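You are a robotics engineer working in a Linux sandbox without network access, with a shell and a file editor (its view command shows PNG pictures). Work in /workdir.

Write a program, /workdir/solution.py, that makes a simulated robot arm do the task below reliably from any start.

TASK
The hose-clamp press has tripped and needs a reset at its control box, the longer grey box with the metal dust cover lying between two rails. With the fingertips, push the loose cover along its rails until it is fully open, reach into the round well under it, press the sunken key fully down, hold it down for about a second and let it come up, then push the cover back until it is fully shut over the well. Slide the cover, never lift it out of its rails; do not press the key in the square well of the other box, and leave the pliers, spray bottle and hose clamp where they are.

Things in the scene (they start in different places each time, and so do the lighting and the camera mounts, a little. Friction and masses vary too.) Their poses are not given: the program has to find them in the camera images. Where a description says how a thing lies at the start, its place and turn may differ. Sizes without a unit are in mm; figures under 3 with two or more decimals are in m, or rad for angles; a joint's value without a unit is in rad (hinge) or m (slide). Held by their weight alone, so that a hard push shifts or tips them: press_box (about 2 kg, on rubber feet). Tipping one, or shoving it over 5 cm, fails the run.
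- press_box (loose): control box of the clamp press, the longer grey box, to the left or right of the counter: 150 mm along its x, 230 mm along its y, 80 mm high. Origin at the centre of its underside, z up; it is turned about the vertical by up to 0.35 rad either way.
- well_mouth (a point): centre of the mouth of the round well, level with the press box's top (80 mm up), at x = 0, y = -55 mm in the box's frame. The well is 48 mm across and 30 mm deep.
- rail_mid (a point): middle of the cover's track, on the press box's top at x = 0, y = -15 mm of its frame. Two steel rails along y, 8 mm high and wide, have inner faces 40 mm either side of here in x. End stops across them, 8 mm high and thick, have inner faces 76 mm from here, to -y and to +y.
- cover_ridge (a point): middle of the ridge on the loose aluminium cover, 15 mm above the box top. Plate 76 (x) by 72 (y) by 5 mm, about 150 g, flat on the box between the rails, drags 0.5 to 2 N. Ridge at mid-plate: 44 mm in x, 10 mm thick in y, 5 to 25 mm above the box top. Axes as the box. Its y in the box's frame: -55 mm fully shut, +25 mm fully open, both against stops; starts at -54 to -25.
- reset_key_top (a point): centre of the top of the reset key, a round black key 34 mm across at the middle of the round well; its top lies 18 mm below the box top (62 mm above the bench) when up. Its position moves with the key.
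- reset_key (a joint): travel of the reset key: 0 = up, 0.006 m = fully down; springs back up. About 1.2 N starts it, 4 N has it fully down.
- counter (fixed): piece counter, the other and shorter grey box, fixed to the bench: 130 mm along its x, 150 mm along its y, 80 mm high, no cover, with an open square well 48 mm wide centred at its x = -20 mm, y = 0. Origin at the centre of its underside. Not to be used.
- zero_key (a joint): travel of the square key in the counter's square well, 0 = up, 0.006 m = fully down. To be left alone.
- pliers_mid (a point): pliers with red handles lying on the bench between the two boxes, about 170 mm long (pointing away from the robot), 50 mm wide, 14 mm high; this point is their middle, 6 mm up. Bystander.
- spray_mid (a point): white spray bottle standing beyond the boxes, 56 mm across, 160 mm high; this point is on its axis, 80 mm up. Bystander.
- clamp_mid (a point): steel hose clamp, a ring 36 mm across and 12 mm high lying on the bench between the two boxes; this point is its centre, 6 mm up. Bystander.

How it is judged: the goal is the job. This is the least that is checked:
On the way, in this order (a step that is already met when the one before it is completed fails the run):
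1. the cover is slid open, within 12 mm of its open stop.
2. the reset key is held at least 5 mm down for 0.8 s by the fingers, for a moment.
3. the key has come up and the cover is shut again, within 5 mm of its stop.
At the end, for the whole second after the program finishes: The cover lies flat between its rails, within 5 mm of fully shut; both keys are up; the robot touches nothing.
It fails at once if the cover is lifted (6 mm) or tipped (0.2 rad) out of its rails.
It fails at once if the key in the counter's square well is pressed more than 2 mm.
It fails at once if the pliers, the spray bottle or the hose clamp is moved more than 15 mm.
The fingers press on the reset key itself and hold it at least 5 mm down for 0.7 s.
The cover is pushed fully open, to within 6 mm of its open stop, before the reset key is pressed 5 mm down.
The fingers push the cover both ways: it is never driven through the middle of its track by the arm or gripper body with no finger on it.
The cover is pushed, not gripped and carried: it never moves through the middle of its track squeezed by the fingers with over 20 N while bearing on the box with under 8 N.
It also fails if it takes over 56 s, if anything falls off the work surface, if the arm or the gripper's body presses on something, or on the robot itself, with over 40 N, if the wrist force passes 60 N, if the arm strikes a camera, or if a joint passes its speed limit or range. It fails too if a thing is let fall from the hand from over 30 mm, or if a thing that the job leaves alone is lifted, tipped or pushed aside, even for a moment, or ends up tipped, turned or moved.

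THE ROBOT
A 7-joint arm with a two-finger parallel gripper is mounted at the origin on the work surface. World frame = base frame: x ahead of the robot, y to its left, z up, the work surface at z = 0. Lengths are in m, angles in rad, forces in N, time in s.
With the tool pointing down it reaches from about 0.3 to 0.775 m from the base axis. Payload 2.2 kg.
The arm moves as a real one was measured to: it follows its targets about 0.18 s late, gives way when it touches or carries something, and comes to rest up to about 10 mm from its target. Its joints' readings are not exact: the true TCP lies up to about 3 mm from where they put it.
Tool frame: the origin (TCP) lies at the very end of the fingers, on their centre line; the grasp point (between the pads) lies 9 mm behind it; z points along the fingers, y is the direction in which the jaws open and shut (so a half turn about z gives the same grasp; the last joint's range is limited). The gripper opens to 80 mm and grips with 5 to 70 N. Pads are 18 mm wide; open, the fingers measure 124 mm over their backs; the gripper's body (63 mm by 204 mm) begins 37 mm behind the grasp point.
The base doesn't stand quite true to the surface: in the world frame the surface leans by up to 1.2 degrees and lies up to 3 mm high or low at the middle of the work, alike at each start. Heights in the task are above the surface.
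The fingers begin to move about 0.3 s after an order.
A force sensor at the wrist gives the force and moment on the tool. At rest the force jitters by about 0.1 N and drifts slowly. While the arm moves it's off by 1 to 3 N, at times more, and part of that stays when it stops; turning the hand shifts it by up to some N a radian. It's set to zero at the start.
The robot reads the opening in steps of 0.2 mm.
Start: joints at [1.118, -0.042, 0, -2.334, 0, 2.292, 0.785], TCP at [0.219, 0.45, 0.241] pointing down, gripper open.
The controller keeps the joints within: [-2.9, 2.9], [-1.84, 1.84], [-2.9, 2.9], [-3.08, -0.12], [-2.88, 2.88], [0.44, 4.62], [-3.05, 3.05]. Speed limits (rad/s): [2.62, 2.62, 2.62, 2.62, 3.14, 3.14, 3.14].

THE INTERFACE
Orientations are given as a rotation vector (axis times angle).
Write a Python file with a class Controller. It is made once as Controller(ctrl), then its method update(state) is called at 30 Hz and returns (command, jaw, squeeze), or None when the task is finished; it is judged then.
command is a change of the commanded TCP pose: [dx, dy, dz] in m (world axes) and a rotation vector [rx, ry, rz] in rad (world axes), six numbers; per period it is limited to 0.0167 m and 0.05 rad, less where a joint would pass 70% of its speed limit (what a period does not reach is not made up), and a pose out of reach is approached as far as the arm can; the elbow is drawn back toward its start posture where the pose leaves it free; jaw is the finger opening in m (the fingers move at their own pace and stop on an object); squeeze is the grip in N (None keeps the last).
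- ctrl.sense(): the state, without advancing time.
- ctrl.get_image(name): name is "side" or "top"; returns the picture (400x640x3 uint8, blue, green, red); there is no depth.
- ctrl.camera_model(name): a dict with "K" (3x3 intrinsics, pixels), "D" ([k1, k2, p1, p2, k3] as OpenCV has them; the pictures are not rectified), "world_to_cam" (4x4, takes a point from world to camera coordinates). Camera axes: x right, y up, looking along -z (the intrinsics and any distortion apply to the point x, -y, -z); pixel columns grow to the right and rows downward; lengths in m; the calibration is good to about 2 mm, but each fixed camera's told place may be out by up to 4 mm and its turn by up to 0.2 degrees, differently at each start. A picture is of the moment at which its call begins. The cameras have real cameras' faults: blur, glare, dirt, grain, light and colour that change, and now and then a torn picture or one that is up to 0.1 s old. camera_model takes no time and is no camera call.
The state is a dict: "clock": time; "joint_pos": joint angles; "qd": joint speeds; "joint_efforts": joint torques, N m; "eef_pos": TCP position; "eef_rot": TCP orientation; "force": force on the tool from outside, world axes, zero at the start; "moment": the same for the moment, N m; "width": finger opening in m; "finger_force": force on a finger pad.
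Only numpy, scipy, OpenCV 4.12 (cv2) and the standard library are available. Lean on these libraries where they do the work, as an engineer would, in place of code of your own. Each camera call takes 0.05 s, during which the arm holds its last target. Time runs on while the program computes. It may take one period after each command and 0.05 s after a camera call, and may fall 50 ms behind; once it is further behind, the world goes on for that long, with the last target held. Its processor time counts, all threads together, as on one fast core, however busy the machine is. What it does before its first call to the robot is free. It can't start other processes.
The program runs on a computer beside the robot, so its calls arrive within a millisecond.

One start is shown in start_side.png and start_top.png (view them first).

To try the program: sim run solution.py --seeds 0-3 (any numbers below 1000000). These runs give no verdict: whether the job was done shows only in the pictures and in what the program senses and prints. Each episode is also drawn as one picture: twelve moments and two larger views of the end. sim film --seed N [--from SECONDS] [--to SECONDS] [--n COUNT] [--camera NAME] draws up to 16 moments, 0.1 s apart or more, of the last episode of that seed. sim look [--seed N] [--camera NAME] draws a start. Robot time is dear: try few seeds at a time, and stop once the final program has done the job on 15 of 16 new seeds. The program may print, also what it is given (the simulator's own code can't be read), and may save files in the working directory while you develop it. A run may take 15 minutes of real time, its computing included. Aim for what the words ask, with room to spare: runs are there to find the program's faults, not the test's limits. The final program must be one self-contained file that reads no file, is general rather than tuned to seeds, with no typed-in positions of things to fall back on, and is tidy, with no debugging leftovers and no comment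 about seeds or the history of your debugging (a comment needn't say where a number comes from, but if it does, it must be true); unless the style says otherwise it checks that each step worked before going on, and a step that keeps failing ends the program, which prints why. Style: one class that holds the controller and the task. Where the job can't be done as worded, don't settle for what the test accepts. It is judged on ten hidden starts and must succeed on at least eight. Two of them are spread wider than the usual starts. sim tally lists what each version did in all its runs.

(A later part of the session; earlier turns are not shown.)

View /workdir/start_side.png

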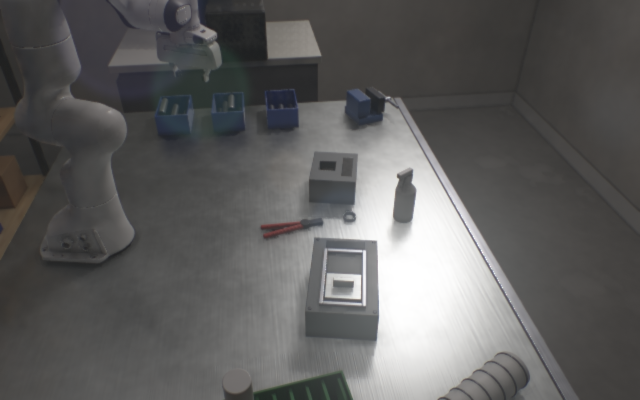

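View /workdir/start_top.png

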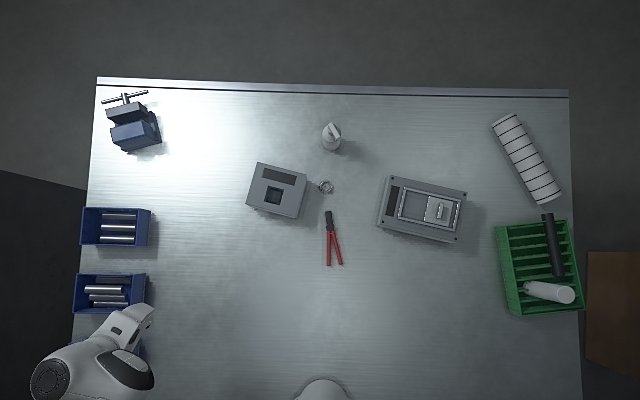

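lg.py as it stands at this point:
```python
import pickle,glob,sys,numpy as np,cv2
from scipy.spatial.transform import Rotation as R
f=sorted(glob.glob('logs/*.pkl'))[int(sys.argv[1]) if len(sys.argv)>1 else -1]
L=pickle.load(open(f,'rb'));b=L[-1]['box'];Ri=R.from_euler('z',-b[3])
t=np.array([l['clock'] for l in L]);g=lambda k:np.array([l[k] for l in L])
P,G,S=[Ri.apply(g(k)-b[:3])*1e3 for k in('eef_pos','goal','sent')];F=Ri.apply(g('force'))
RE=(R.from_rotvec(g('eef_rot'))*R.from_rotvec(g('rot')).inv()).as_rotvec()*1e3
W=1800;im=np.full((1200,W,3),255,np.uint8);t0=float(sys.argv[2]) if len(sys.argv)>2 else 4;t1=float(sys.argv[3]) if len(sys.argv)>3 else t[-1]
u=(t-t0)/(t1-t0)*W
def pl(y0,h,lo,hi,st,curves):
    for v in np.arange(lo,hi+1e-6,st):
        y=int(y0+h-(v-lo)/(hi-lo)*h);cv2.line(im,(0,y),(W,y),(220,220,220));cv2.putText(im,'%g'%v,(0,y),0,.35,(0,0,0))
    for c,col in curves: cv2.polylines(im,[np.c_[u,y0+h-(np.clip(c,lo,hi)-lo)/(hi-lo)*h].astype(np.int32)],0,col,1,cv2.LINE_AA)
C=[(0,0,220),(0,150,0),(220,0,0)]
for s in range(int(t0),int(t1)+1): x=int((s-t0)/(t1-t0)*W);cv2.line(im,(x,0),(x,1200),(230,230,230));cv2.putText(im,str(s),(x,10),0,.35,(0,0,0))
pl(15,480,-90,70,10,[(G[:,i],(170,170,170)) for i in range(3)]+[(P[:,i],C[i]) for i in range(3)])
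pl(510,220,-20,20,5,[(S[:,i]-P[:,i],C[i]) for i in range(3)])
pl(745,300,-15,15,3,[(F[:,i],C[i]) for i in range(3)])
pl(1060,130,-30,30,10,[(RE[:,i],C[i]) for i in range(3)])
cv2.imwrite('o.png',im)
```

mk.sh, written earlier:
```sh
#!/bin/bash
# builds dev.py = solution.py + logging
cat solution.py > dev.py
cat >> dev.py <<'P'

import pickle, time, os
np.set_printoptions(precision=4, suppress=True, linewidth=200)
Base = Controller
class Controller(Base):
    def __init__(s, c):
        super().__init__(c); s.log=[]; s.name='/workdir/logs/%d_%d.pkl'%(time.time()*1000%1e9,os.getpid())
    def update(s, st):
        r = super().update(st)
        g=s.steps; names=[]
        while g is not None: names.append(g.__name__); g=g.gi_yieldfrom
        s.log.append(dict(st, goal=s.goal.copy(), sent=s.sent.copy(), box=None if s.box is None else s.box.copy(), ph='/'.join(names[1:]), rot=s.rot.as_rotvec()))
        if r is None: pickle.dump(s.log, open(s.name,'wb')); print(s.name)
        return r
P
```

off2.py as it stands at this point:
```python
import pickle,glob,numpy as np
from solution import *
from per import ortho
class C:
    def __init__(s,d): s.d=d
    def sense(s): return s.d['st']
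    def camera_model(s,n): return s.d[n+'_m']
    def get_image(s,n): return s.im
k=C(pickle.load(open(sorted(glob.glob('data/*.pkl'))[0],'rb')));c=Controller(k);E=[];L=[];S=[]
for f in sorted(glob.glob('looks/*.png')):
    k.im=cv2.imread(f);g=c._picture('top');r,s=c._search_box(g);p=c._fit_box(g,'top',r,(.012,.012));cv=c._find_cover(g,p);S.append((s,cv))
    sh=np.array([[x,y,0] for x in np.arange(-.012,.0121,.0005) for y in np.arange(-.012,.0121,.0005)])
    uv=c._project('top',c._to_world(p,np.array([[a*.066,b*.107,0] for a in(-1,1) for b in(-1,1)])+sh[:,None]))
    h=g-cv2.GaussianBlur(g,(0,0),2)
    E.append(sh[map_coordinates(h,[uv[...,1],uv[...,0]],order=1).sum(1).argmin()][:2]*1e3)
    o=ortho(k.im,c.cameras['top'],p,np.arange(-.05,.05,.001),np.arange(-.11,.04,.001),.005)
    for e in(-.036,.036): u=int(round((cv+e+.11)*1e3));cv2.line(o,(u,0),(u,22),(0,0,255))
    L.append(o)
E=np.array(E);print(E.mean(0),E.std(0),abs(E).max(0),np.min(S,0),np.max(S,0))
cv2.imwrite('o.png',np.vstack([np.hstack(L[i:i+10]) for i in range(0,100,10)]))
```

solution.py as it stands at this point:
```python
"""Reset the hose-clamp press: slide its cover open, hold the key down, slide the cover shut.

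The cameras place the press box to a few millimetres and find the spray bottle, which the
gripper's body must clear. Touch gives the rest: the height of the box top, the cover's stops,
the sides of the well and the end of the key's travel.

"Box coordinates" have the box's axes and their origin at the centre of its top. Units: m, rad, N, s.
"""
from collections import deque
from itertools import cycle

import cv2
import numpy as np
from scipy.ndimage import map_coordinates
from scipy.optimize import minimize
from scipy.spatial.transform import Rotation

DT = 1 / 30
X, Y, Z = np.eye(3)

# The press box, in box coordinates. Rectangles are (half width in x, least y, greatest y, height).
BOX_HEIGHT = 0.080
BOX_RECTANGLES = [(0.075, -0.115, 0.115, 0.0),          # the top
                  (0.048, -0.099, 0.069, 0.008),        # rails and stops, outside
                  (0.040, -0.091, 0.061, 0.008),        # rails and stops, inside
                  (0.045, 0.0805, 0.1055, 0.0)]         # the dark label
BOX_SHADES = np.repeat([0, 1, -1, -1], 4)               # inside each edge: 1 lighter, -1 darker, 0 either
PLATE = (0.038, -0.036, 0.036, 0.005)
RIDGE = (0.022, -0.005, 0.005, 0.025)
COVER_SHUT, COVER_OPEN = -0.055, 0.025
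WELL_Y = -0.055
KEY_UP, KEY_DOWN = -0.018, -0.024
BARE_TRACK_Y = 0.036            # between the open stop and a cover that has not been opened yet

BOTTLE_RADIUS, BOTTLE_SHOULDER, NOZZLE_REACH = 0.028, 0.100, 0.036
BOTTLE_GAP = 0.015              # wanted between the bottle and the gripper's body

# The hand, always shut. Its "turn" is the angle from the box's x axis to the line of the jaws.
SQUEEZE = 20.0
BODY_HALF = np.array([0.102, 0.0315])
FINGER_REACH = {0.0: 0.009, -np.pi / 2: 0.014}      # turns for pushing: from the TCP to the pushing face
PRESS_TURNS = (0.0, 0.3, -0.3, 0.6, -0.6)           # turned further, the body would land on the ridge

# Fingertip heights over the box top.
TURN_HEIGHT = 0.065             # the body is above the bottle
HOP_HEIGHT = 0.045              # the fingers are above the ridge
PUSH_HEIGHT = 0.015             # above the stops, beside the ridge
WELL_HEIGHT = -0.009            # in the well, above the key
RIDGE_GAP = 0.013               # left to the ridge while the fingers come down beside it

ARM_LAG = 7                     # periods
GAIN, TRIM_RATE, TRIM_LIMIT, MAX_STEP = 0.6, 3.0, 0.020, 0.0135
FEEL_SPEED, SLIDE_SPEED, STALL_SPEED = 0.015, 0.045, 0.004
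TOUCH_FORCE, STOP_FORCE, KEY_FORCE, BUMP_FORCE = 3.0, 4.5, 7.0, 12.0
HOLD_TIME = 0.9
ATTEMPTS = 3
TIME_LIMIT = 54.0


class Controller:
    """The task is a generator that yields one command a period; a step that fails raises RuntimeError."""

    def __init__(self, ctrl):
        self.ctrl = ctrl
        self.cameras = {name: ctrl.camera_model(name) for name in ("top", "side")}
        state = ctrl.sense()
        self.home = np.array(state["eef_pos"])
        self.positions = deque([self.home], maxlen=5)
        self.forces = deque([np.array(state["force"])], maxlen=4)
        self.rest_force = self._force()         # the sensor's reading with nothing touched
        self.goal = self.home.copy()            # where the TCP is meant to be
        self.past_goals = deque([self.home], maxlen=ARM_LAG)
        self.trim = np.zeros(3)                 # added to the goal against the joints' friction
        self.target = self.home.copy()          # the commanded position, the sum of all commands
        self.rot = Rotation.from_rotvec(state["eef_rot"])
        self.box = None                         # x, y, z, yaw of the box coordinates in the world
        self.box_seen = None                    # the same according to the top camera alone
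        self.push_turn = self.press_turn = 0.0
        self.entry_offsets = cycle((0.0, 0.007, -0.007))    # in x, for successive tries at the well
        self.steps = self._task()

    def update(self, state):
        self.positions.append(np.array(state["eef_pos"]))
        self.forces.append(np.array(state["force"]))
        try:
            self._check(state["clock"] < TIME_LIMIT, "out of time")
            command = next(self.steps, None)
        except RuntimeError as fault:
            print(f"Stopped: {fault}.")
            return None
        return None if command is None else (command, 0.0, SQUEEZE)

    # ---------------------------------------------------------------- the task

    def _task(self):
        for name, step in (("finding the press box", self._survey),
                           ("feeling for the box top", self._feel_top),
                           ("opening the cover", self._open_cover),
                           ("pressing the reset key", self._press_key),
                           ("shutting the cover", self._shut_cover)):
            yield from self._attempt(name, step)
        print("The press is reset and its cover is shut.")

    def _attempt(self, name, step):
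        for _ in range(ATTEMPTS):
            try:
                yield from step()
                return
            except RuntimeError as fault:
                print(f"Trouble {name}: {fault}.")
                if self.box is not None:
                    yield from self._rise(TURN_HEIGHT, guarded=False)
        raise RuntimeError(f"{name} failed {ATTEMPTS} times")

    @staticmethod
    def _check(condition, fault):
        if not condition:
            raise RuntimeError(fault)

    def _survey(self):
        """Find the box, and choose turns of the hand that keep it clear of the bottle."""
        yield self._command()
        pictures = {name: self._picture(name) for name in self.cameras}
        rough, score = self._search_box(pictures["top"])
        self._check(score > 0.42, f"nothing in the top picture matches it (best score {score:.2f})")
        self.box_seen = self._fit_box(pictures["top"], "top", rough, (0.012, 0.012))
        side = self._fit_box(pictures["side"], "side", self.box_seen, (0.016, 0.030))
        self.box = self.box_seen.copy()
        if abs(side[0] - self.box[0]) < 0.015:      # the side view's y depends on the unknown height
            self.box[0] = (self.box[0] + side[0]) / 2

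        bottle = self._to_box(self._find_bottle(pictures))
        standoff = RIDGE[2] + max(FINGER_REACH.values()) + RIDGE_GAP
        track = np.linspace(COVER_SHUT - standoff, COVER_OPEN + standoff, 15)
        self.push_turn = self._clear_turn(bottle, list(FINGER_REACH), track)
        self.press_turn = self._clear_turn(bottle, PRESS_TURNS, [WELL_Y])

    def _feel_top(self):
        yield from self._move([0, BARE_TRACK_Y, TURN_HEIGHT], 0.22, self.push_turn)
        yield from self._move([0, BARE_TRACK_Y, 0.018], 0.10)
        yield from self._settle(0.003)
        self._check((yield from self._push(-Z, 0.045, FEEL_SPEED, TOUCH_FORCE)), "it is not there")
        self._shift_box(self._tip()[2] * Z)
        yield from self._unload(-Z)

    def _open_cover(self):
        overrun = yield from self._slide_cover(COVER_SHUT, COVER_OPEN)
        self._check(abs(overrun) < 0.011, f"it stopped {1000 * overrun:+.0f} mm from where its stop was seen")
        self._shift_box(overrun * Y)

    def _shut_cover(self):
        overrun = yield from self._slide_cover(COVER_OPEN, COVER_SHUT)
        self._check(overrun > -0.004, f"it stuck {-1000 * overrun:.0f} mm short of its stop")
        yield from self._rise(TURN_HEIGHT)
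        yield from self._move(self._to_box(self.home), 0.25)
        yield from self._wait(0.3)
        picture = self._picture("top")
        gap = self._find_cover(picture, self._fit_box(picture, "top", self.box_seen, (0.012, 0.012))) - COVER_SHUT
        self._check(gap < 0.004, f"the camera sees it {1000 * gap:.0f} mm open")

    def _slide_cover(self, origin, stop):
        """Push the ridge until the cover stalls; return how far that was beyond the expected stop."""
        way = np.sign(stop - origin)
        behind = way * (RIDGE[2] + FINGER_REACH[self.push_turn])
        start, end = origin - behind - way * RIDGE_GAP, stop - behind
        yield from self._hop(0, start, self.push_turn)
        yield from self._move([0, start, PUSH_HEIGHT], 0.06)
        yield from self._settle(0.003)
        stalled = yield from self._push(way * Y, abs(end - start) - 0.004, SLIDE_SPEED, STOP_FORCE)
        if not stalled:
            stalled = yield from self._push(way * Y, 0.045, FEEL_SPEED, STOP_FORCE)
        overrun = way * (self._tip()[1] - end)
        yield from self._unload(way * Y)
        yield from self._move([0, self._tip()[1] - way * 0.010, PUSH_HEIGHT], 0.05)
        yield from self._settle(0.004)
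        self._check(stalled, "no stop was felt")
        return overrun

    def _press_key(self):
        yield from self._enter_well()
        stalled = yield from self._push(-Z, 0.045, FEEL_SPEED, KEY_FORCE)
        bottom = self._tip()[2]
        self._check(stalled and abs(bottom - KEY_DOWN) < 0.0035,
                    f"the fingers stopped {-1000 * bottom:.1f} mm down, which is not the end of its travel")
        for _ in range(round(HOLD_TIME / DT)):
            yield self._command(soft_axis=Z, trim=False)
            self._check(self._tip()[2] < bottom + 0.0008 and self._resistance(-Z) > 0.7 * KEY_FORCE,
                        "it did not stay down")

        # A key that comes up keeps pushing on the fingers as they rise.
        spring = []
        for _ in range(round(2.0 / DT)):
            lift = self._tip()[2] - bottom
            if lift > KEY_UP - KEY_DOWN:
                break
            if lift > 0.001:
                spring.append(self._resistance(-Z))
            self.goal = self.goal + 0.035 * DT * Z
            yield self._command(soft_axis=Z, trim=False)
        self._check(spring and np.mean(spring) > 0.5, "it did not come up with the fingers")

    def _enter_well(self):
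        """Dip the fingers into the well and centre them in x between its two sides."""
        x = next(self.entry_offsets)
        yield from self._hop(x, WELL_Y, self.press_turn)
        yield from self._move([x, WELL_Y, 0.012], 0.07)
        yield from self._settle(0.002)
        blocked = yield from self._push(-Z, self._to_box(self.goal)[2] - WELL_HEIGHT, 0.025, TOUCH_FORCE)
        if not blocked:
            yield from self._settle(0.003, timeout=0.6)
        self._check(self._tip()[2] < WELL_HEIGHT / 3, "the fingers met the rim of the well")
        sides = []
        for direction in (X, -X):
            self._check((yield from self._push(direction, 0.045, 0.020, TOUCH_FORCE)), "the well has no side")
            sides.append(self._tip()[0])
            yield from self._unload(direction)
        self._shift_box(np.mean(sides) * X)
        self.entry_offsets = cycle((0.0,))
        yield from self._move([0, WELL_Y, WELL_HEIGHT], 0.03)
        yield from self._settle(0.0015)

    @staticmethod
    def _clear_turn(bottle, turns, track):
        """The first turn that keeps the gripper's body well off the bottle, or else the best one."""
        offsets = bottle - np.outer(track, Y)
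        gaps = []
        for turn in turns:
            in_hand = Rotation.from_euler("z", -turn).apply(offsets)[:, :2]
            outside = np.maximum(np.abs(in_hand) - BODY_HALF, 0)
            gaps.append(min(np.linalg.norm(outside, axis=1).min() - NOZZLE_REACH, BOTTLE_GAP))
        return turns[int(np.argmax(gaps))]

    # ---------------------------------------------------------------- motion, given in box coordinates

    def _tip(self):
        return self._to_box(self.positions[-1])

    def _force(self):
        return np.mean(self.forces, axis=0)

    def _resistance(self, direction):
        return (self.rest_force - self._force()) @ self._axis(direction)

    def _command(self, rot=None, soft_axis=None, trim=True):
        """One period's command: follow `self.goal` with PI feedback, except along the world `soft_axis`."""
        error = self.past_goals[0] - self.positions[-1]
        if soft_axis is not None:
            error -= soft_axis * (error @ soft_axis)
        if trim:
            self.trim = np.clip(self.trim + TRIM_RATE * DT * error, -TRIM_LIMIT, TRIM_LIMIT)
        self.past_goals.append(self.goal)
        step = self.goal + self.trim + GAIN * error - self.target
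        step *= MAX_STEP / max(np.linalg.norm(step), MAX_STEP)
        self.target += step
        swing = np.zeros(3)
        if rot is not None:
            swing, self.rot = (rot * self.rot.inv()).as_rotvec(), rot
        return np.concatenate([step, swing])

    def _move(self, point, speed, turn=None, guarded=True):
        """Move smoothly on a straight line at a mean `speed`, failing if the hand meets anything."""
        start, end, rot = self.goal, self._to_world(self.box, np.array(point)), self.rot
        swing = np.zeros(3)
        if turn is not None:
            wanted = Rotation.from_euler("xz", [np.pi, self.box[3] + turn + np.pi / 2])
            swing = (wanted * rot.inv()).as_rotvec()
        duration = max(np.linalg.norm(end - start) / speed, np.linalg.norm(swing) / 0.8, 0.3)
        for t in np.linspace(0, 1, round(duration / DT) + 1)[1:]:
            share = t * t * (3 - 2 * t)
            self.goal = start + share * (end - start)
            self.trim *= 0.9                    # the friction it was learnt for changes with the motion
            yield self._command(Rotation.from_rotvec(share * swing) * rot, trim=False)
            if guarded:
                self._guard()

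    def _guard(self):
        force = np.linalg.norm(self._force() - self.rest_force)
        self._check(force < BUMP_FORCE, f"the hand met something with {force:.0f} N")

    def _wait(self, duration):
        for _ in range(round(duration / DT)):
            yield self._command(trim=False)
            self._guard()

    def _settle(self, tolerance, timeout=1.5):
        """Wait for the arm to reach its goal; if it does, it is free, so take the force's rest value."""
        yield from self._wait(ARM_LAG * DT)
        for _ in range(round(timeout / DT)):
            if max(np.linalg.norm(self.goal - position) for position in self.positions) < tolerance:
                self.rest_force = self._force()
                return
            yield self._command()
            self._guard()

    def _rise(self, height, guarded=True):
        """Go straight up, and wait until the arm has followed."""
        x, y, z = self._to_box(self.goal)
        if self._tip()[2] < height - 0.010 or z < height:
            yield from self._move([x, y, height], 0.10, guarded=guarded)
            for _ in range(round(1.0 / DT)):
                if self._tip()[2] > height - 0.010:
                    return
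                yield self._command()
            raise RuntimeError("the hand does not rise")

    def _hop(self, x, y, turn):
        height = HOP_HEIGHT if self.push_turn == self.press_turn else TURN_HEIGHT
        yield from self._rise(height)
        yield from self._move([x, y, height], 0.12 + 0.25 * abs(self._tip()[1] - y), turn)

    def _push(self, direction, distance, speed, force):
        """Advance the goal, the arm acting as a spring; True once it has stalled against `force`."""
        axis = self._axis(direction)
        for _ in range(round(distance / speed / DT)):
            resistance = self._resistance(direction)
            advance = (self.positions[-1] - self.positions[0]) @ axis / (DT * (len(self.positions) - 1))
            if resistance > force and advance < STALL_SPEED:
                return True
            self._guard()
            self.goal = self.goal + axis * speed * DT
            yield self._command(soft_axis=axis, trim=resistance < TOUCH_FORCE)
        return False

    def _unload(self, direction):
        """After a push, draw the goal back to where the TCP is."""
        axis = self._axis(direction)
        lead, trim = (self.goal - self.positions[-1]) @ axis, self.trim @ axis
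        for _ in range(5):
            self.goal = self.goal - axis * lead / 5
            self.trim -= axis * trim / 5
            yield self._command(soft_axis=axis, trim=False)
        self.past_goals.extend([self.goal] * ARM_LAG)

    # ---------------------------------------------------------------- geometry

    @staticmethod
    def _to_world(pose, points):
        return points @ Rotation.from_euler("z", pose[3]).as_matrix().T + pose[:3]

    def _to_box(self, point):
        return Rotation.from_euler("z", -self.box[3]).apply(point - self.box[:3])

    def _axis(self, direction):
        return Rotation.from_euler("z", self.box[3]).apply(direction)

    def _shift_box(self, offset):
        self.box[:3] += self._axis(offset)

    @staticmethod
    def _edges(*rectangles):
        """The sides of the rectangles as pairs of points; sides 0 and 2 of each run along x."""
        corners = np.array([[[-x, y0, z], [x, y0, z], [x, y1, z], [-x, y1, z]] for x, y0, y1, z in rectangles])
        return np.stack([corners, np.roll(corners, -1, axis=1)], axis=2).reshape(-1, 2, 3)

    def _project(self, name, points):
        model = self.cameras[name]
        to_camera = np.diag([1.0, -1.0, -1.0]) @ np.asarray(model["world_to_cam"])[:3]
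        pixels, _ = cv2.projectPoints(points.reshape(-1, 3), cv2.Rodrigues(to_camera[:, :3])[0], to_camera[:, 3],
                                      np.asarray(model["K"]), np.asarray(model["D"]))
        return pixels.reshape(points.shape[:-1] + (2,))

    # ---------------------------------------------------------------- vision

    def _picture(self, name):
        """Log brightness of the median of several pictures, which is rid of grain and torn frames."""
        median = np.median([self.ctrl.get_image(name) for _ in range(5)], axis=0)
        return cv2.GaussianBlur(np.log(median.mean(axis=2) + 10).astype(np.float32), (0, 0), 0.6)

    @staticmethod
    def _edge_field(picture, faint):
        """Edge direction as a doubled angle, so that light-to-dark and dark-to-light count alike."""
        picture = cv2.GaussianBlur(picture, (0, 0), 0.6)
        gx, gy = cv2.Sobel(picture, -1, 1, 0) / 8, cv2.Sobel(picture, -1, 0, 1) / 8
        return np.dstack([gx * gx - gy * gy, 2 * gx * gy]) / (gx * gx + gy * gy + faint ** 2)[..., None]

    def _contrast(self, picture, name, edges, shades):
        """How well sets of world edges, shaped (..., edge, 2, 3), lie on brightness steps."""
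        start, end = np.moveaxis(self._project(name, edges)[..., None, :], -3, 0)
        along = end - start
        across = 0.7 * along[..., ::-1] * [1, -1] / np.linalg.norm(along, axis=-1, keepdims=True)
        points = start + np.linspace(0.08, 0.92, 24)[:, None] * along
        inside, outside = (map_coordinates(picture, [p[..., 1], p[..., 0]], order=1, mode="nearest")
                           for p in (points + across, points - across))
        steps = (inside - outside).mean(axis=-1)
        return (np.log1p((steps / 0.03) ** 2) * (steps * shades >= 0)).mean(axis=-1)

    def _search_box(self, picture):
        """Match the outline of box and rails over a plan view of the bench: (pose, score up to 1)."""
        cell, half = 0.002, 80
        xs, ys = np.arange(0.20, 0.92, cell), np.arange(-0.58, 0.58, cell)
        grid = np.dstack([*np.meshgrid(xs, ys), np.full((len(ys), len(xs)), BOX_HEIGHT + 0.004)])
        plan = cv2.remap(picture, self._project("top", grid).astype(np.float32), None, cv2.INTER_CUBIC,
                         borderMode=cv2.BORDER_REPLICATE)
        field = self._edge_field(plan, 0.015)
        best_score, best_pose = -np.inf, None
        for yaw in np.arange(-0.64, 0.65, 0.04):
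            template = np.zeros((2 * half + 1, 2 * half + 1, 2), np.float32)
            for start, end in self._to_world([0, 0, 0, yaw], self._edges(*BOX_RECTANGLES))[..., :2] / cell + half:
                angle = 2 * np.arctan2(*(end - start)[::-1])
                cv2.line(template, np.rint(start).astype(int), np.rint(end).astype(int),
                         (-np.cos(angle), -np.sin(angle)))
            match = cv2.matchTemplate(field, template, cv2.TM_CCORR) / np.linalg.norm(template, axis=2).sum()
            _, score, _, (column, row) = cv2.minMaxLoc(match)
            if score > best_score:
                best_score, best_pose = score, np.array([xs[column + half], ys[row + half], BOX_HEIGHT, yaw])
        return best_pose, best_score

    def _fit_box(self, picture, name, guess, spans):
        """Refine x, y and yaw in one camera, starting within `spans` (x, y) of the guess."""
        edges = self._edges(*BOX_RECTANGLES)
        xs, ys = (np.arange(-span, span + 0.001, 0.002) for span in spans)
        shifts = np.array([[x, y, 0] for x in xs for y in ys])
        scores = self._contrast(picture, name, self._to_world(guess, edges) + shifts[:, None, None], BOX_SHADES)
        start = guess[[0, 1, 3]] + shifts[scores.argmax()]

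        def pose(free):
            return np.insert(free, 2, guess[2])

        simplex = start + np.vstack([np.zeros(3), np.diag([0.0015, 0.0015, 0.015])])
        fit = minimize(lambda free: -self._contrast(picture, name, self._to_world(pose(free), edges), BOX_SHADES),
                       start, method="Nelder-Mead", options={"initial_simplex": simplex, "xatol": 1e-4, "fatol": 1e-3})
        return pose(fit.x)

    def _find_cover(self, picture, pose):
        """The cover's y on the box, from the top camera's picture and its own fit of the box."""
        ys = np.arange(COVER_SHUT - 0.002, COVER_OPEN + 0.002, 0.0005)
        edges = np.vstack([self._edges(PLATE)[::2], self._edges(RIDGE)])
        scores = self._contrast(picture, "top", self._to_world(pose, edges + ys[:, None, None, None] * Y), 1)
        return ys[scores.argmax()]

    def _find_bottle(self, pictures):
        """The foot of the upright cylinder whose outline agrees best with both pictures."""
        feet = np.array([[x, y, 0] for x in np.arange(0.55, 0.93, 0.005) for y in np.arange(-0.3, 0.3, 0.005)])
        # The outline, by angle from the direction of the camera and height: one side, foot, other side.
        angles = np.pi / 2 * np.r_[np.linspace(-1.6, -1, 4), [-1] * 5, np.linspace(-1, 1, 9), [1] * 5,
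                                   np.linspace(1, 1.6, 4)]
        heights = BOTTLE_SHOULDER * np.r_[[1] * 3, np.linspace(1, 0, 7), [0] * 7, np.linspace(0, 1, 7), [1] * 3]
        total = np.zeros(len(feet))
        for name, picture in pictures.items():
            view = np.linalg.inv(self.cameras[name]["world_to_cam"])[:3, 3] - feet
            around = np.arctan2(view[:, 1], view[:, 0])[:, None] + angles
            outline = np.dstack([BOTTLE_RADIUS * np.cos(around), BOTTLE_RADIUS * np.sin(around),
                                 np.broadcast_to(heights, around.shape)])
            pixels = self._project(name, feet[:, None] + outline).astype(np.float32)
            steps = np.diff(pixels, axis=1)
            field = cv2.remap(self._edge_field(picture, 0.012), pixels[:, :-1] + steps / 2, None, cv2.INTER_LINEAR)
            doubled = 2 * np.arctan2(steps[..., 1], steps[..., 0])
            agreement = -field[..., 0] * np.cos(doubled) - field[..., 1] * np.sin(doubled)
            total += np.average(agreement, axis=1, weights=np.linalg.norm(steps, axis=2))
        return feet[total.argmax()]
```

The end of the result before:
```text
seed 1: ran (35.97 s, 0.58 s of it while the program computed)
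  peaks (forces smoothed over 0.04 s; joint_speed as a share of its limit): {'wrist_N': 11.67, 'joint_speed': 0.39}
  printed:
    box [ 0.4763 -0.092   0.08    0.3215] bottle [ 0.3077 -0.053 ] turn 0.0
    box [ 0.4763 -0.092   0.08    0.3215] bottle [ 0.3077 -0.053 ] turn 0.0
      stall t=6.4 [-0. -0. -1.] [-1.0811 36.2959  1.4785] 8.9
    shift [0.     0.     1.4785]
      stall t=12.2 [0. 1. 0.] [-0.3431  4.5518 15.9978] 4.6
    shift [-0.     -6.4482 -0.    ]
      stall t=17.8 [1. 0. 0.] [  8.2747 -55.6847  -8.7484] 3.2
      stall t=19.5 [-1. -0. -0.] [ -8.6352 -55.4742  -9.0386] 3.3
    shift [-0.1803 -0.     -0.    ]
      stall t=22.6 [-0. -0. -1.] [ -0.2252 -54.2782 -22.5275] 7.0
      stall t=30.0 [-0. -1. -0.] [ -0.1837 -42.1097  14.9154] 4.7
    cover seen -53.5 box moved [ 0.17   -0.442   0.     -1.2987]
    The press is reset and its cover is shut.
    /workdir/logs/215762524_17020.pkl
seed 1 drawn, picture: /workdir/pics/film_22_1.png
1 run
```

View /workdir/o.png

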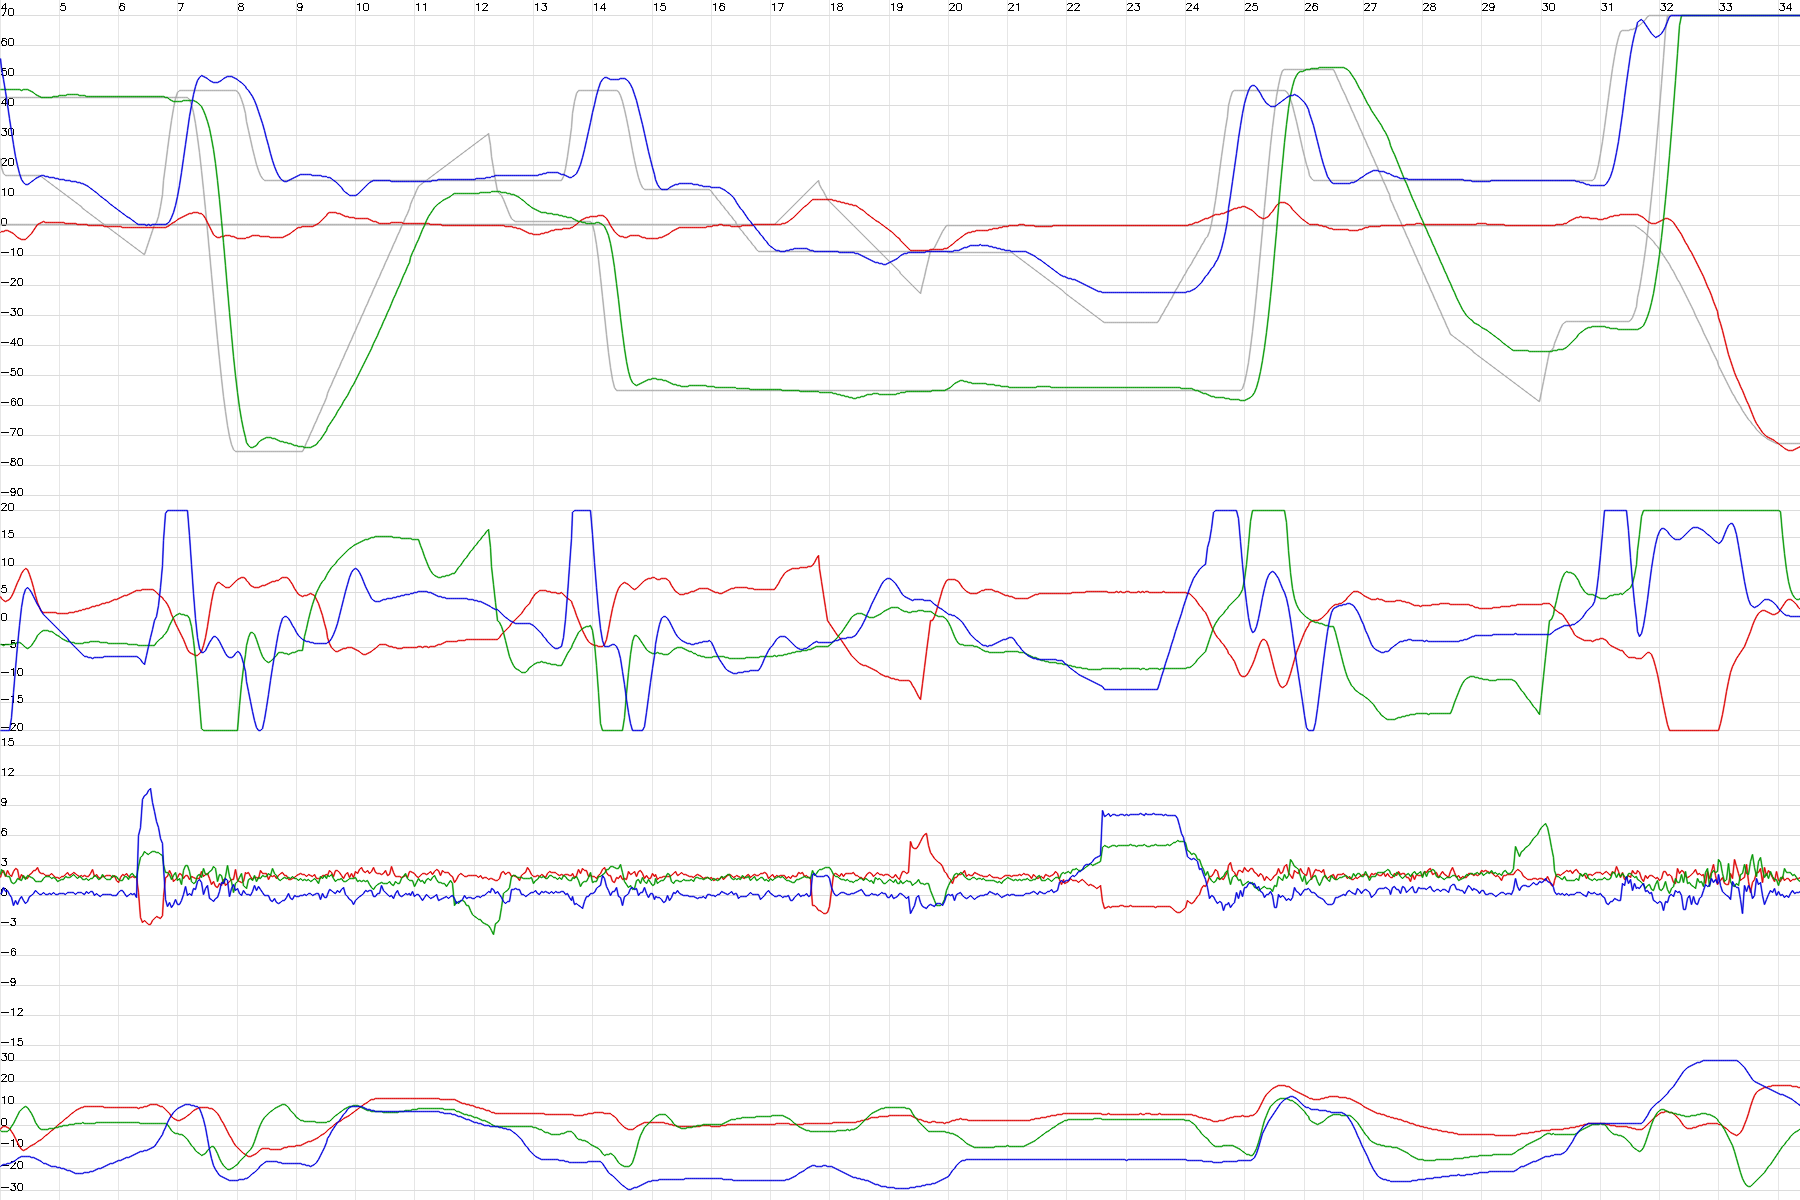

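```bash
cd /workdir; python3 - <<'E'
s=open('solution.py').read()
def rep(a,b):
    global s
    assert s.count(a)==1,a
    s=s.replace(a,b)
rep("= 3.0, 4.5, 7.0, 12.0","= 3.0, 4.5, 7.0, 20.0")
rep("RIDGE_GAP = 0.013 ","RIDGE_GAP = 0.015 ")
rep("PUSH_HEIGHT = 0.015 ","PUSH_HEIGHT = 0.016 ")
rep("        self.box_seen = None                    # the same according to the top camera alone\n","        self.sightings = {}                     # the same by each camera, taking the bench to be at z = 0\n")
rep('''        self.box_seen = self._fit_box(pictures["top"], "top", rough, (0.012, 0.012))
        side = self._fit_box(pictures["side"], "side", self.box_seen, (0.016, 0.030))
        self.box = self.box_seen.copy()
        if abs(side[0] - self.box[0]) < 0.015:      # the side view's y depends on the unknown height
            self.box[0] = (self.box[0] + side[0]) / 2
''','''        self.sightings["top"] = self._fit_box(pictures["top"], "top", rough, (0.012, 0.012))
        self.sightings["side"] = self._fit_box(pictures["side"], "side", self.sightings["top"], (0.016, 0.030))
        self.box = self.sightings["top"].copy()
''')
rep('''        yield from self._settle(0.003)
        self._check((yield from self._push(-Z, 0.045, FEEL_SPEED, TOUCH_FORCE)), "it is not there")
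        self._shift_box(self._tip()[2] * Z)
''','''        yield from self._get_ready(0.003)
        self._check((yield from self._push(-Z, 0.045, FEEL_SPEED, TOUCH_FORCE)), "it is not there")
        top, side = (self._at_height(name, self.positions[-1][2]) for name in ("top", "side"))
        side_weight = 0.35 if np.linalg.norm(side - top) < 0.020 else 0.0
        self.box[:3] = top + side_weight * (side - top)
''')
rep('self._fit_box(picture, "top", self.box_seen, (0.012, 0.012))) - COVER_SHUT','pose) - COVER_SHUT')
rep('        gap = self._find_cover(','        pose = self._fit_box(picture, "top", self.sightings["top"], (0.012, 0.012))\n        gap = self._find_cover(')
rep('''0.06)
        yield from self._settle(0.003)''','''0.06)
        yield from self._get_ready(0.003)''')
rep("yield from self._settle(0.002)","yield from self._get_ready(0.002)")
rep('''        """Wait for the arm to reach its goal; if it does, it is free, so take the force's rest value."""
''','')
rep('''                self.rest_force = self._force()
                return
            yield self._command()
            self._guard()
''','''                return
            yield self._command()
            self._guard()

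    def _get_ready(self, tolerance):
        """Settle at a goal in free air, and take the force sensor's rest value there."""
        yield from self._settle(tolerance)
        miss = np.linalg.norm(self.goal - self.positions[-1])
        self._check(miss < 0.006, f"the hand stays {1000 * miss:.0f} mm from its place")
        self.rest_force = self._force()
''')
rep('''        self._shift_box(np.mean(sides) * X)
''','''        play = sides[0] - sides[1]
        self._check(0.008 < play < 0.026, f"{1000 * play:.0f} mm of play is not that of the well")
        self._shift_box(np.mean(sides) * X)
''')
rep('''    @staticmethod
    def _edges''','''    def _eye(self, name):
        return np.linalg.inv(self.cameras[name]["world_to_cam"])[:3, 3]

    def _at_height(self, name, z):
        """Where a camera's line of sight to the centre of the box top crosses the world height z."""
        eye = self._eye(name)
        ray = self.sightings[name][:3] - eye
        return eye + ray * (z - eye[2]) / ray[2]

    @staticmethod
    def _edges''')
rep('np.linalg.inv(self.cameras[name]["world_to_cam"])[:3, 3] - feet','self._eye(name) - feet')
rep("abs(overrun) < 0.011","abs(overrun) < 0.010")
open('solution.py','w').write(s)
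m=open('mk.sh').read().replace("s.box_seen","s.sightings['top']")
open('mk.sh','w').write(m)
E
./mk.sh; cat > pick.py <<'E'
exec(open('off2.py').read().split('for f in')[0])
o=[]
for f in sorted(glob.glob('looks/*.png')):
    k.im=cv2.imread(f);r,s=c._search_box(c._picture('top'));p=c._to_world(r,np.array([[0,-.085,0],[0,.055,0]]));q=np.hypot(p[:,0],p[:,1]);o.append((round(q.max(),3),round(q.min(),3),f[6:9],np.round(r,2).tolist()))
o.sort();print(*o[:3],*o[-5:],sep='\n')
E
python3 pick.py; sim run dev.py --seeds 197
```

```text
(np.float64(0.474), np.float64(0.416), '195', [0.43, 0.11, 0.08, -0.2])
(np.float64(0.483), np.float64(0.44), '110', [0.43, -0.13, 0.08, 0.0])
(np.float64(0.503), np.float64(0.431), '115', [0.44, -0.13, 0.08, 0.24])
(np.float64(0.747), np.float64(0.665), '125', [0.64, 0.31, 0.08, -0.2])
(np.float64(0.749), np.float64(0.688), '101', [0.65, -0.27, 0.08, 0.04])
(np.float64(0.75), np.float64(0.718), '176', [0.66, 0.32, 0.08, 0.2])
(np.float64(0.768), np.float64(0.685), '199', [0.68, 0.26, 0.08, -0.28])
(np.float64(0.768), np.float64(0.689), '131', [0.68, 0.27, 0.08, -0.24])
seed 197: ran (40.36 s, 0.47 s of it while the program computed)
  peaks (forces smoothed over 0.04 s; joint_speed as a share of its limit): {'wrist_N': 9.57, 'joint_speed': 0.39}
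  printed:
    box [0.6937 0.1133 0.08   0.0481] bottle [ 0.1426 -0.0803] turn -1.5707963267948966
    box [0.6937 0.1133 0.08   0.0481] bottle [ 0.1426 -0.0803] turn 0.6
      stall t=6.4 [-0. -0. -1.] [ 0.0325 36.0061 -0.1935] 3.4
      stall t=12.3 [0. 1. 0.] [ 0.0969  5.1141 15.8796] 4.6
    shift [-0.     -0.8859 -0.    ]
      stall t=19.7 [1. 0. 0.] [ 11.163  -55.0806  -8.8973] 3.0
      stall t=21.2 [-1. -0. -0.] [ -4.0719 -54.7132  -9.7007] 3.2
    shift [3.5456 0.     0.    ]
      stall t=24.5 [-0. -0. -1.] [ -0.5337 -55.1282 -23.0529] 7.1
      stall t=34.7 [-0. -1. -0.] [  0.073  -36.3005  17.2007] 4.6
    cover seen -55.0 box moved [ 0.0503 -0.2169  0.      0.4543]
    The press is reset and its cover is shut.
    /workdir/logs/215902878_18283.pkl
seed 197 drawn, picture: /workdir/pics/film_23_197.png
1 run
```

View /workdir/pics/film_23_197.png

```bash
cd /workdir; python3 lg.py; cp o.png o2.png; sim run dev.py --seeds 131;  sim run dev.py --seeds 195; python3 lg.py -2
```

View /workdir/o2.png

View /workdir/o.png

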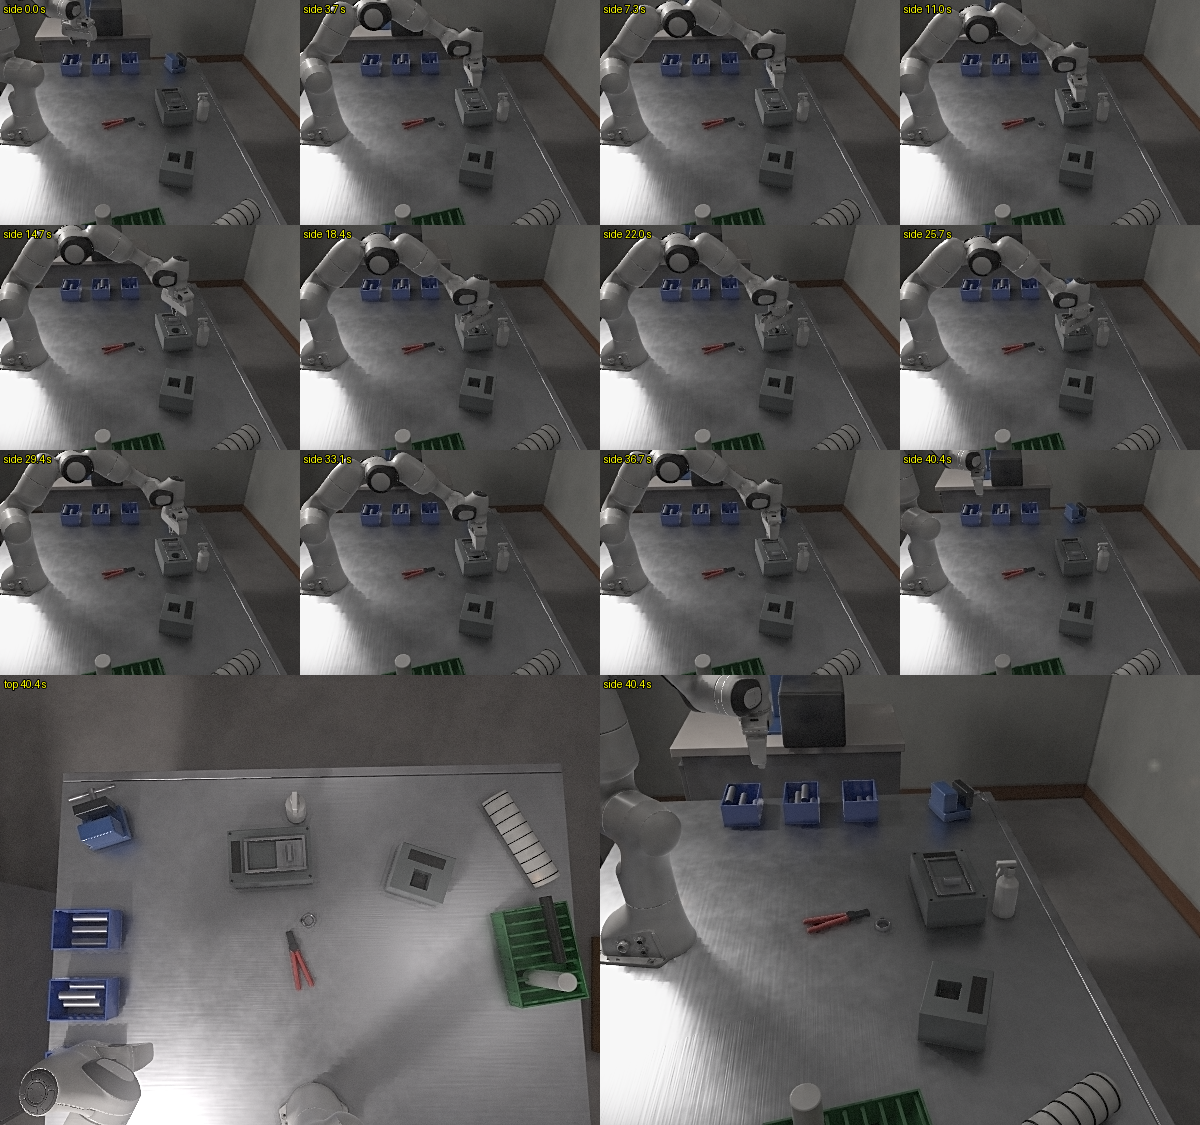

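```text
seed 131: ran (36.14 s, 0.62 s of it while the program computed)
  peaks (forces smoothed over 0.04 s; joint_speed as a share of its limit): {'wrist_N': 9.05, 'joint_speed': 0.31}
  printed:
    box [ 0.6507  0.2846  0.08   -0.2407] bottle [ 0.1486 -0.2308] turn 0.0
    box [ 0.6507  0.2846  0.08   -0.2407] bottle [ 0.1486 -0.2308] turn 0.0
      stall t=6.5 [-0. -0. -1.] [ 0.2012 36.0478 -2.9204] 3.1
      stall t=12.5 [0. 1. 0.] [ 0.0183 15.9482 16.2586] 4.7
    shift [0.     4.9482 0.    ]
      stall t=17.6 [1. 0. 0.] [ 12.0309 -54.6782  -8.6542] 3.1
      stall t=19.3 [-1. -0. -0.] [ -4.4288 -54.5978  -9.2556] 3.1
    shift [3.801 0.    0.   ]
      stall t=22.6 [-0. -0. -1.] [ -0.4506 -55.3692 -23.1699] 7.0
      stall t=30.7 [-0. -1. -0.] [ -0.1515 -42.5214  17.5893] 4.5
    cover seen -55.0 box moved [-0.2651 -0.3784  0.     -2.2925]
    The press is reset and its cover is shut.
    /workdir/logs/215952535_19532.pkl
seed 131 drawn, picture: /workdir/pics/film_24_131.png
1 run
seed 195: ran (34.68 s, 0.8 s of it while the program computed)
  peaks (forces smoothed over 0.04 s; joint_speed as a share of its limit): {'wrist_N': 11.7, 'joint_speed': 0.3}
  printed:
    box [ 0.4288  0.1058  0.08   -0.1417] bottle [ 0.3718 -0.0488] turn 0.0
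    box [ 0.4288  0.1058  0.08   -0.1417] bottle [ 0.3718 -0.0488] turn 0.0
      stall t=6.1 [-0. -0. -1.] [-0.891  35.6698 -1.644 ] 8.4
      stall t=11.9 [0. 1. 0.] [-0.1534 14.2536 15.7114] 4.7
    shift [0.     3.2536 0.    ]
      stall t=17.2 [1. 0. 0.] [ 11.1776 -54.9629  -8.8485] 3.6
      stall t=18.8 [-1. -0. -0.] [ -5.5179 -55.0176  -9.1694] 3.2
    shift [2.8299 0.     0.    ]
      stall t=21.9 [-0. -0. -1.] [ -0.1116 -55.1778 -22.948 ] 8.1
      stall t=29.5 [-0. -1. -0.] [  0.0337 -42.214   16.8574] 4.6
    cover seen -54.0 box moved [-0.179  -0.1504  0.     -1.9285]
    The press is reset and its cover is shut.
    /workdir/logs/215987844_20756.pkl
seed 195 drawn, picture: /workdir/pics/film_25_195.png
1 run
```

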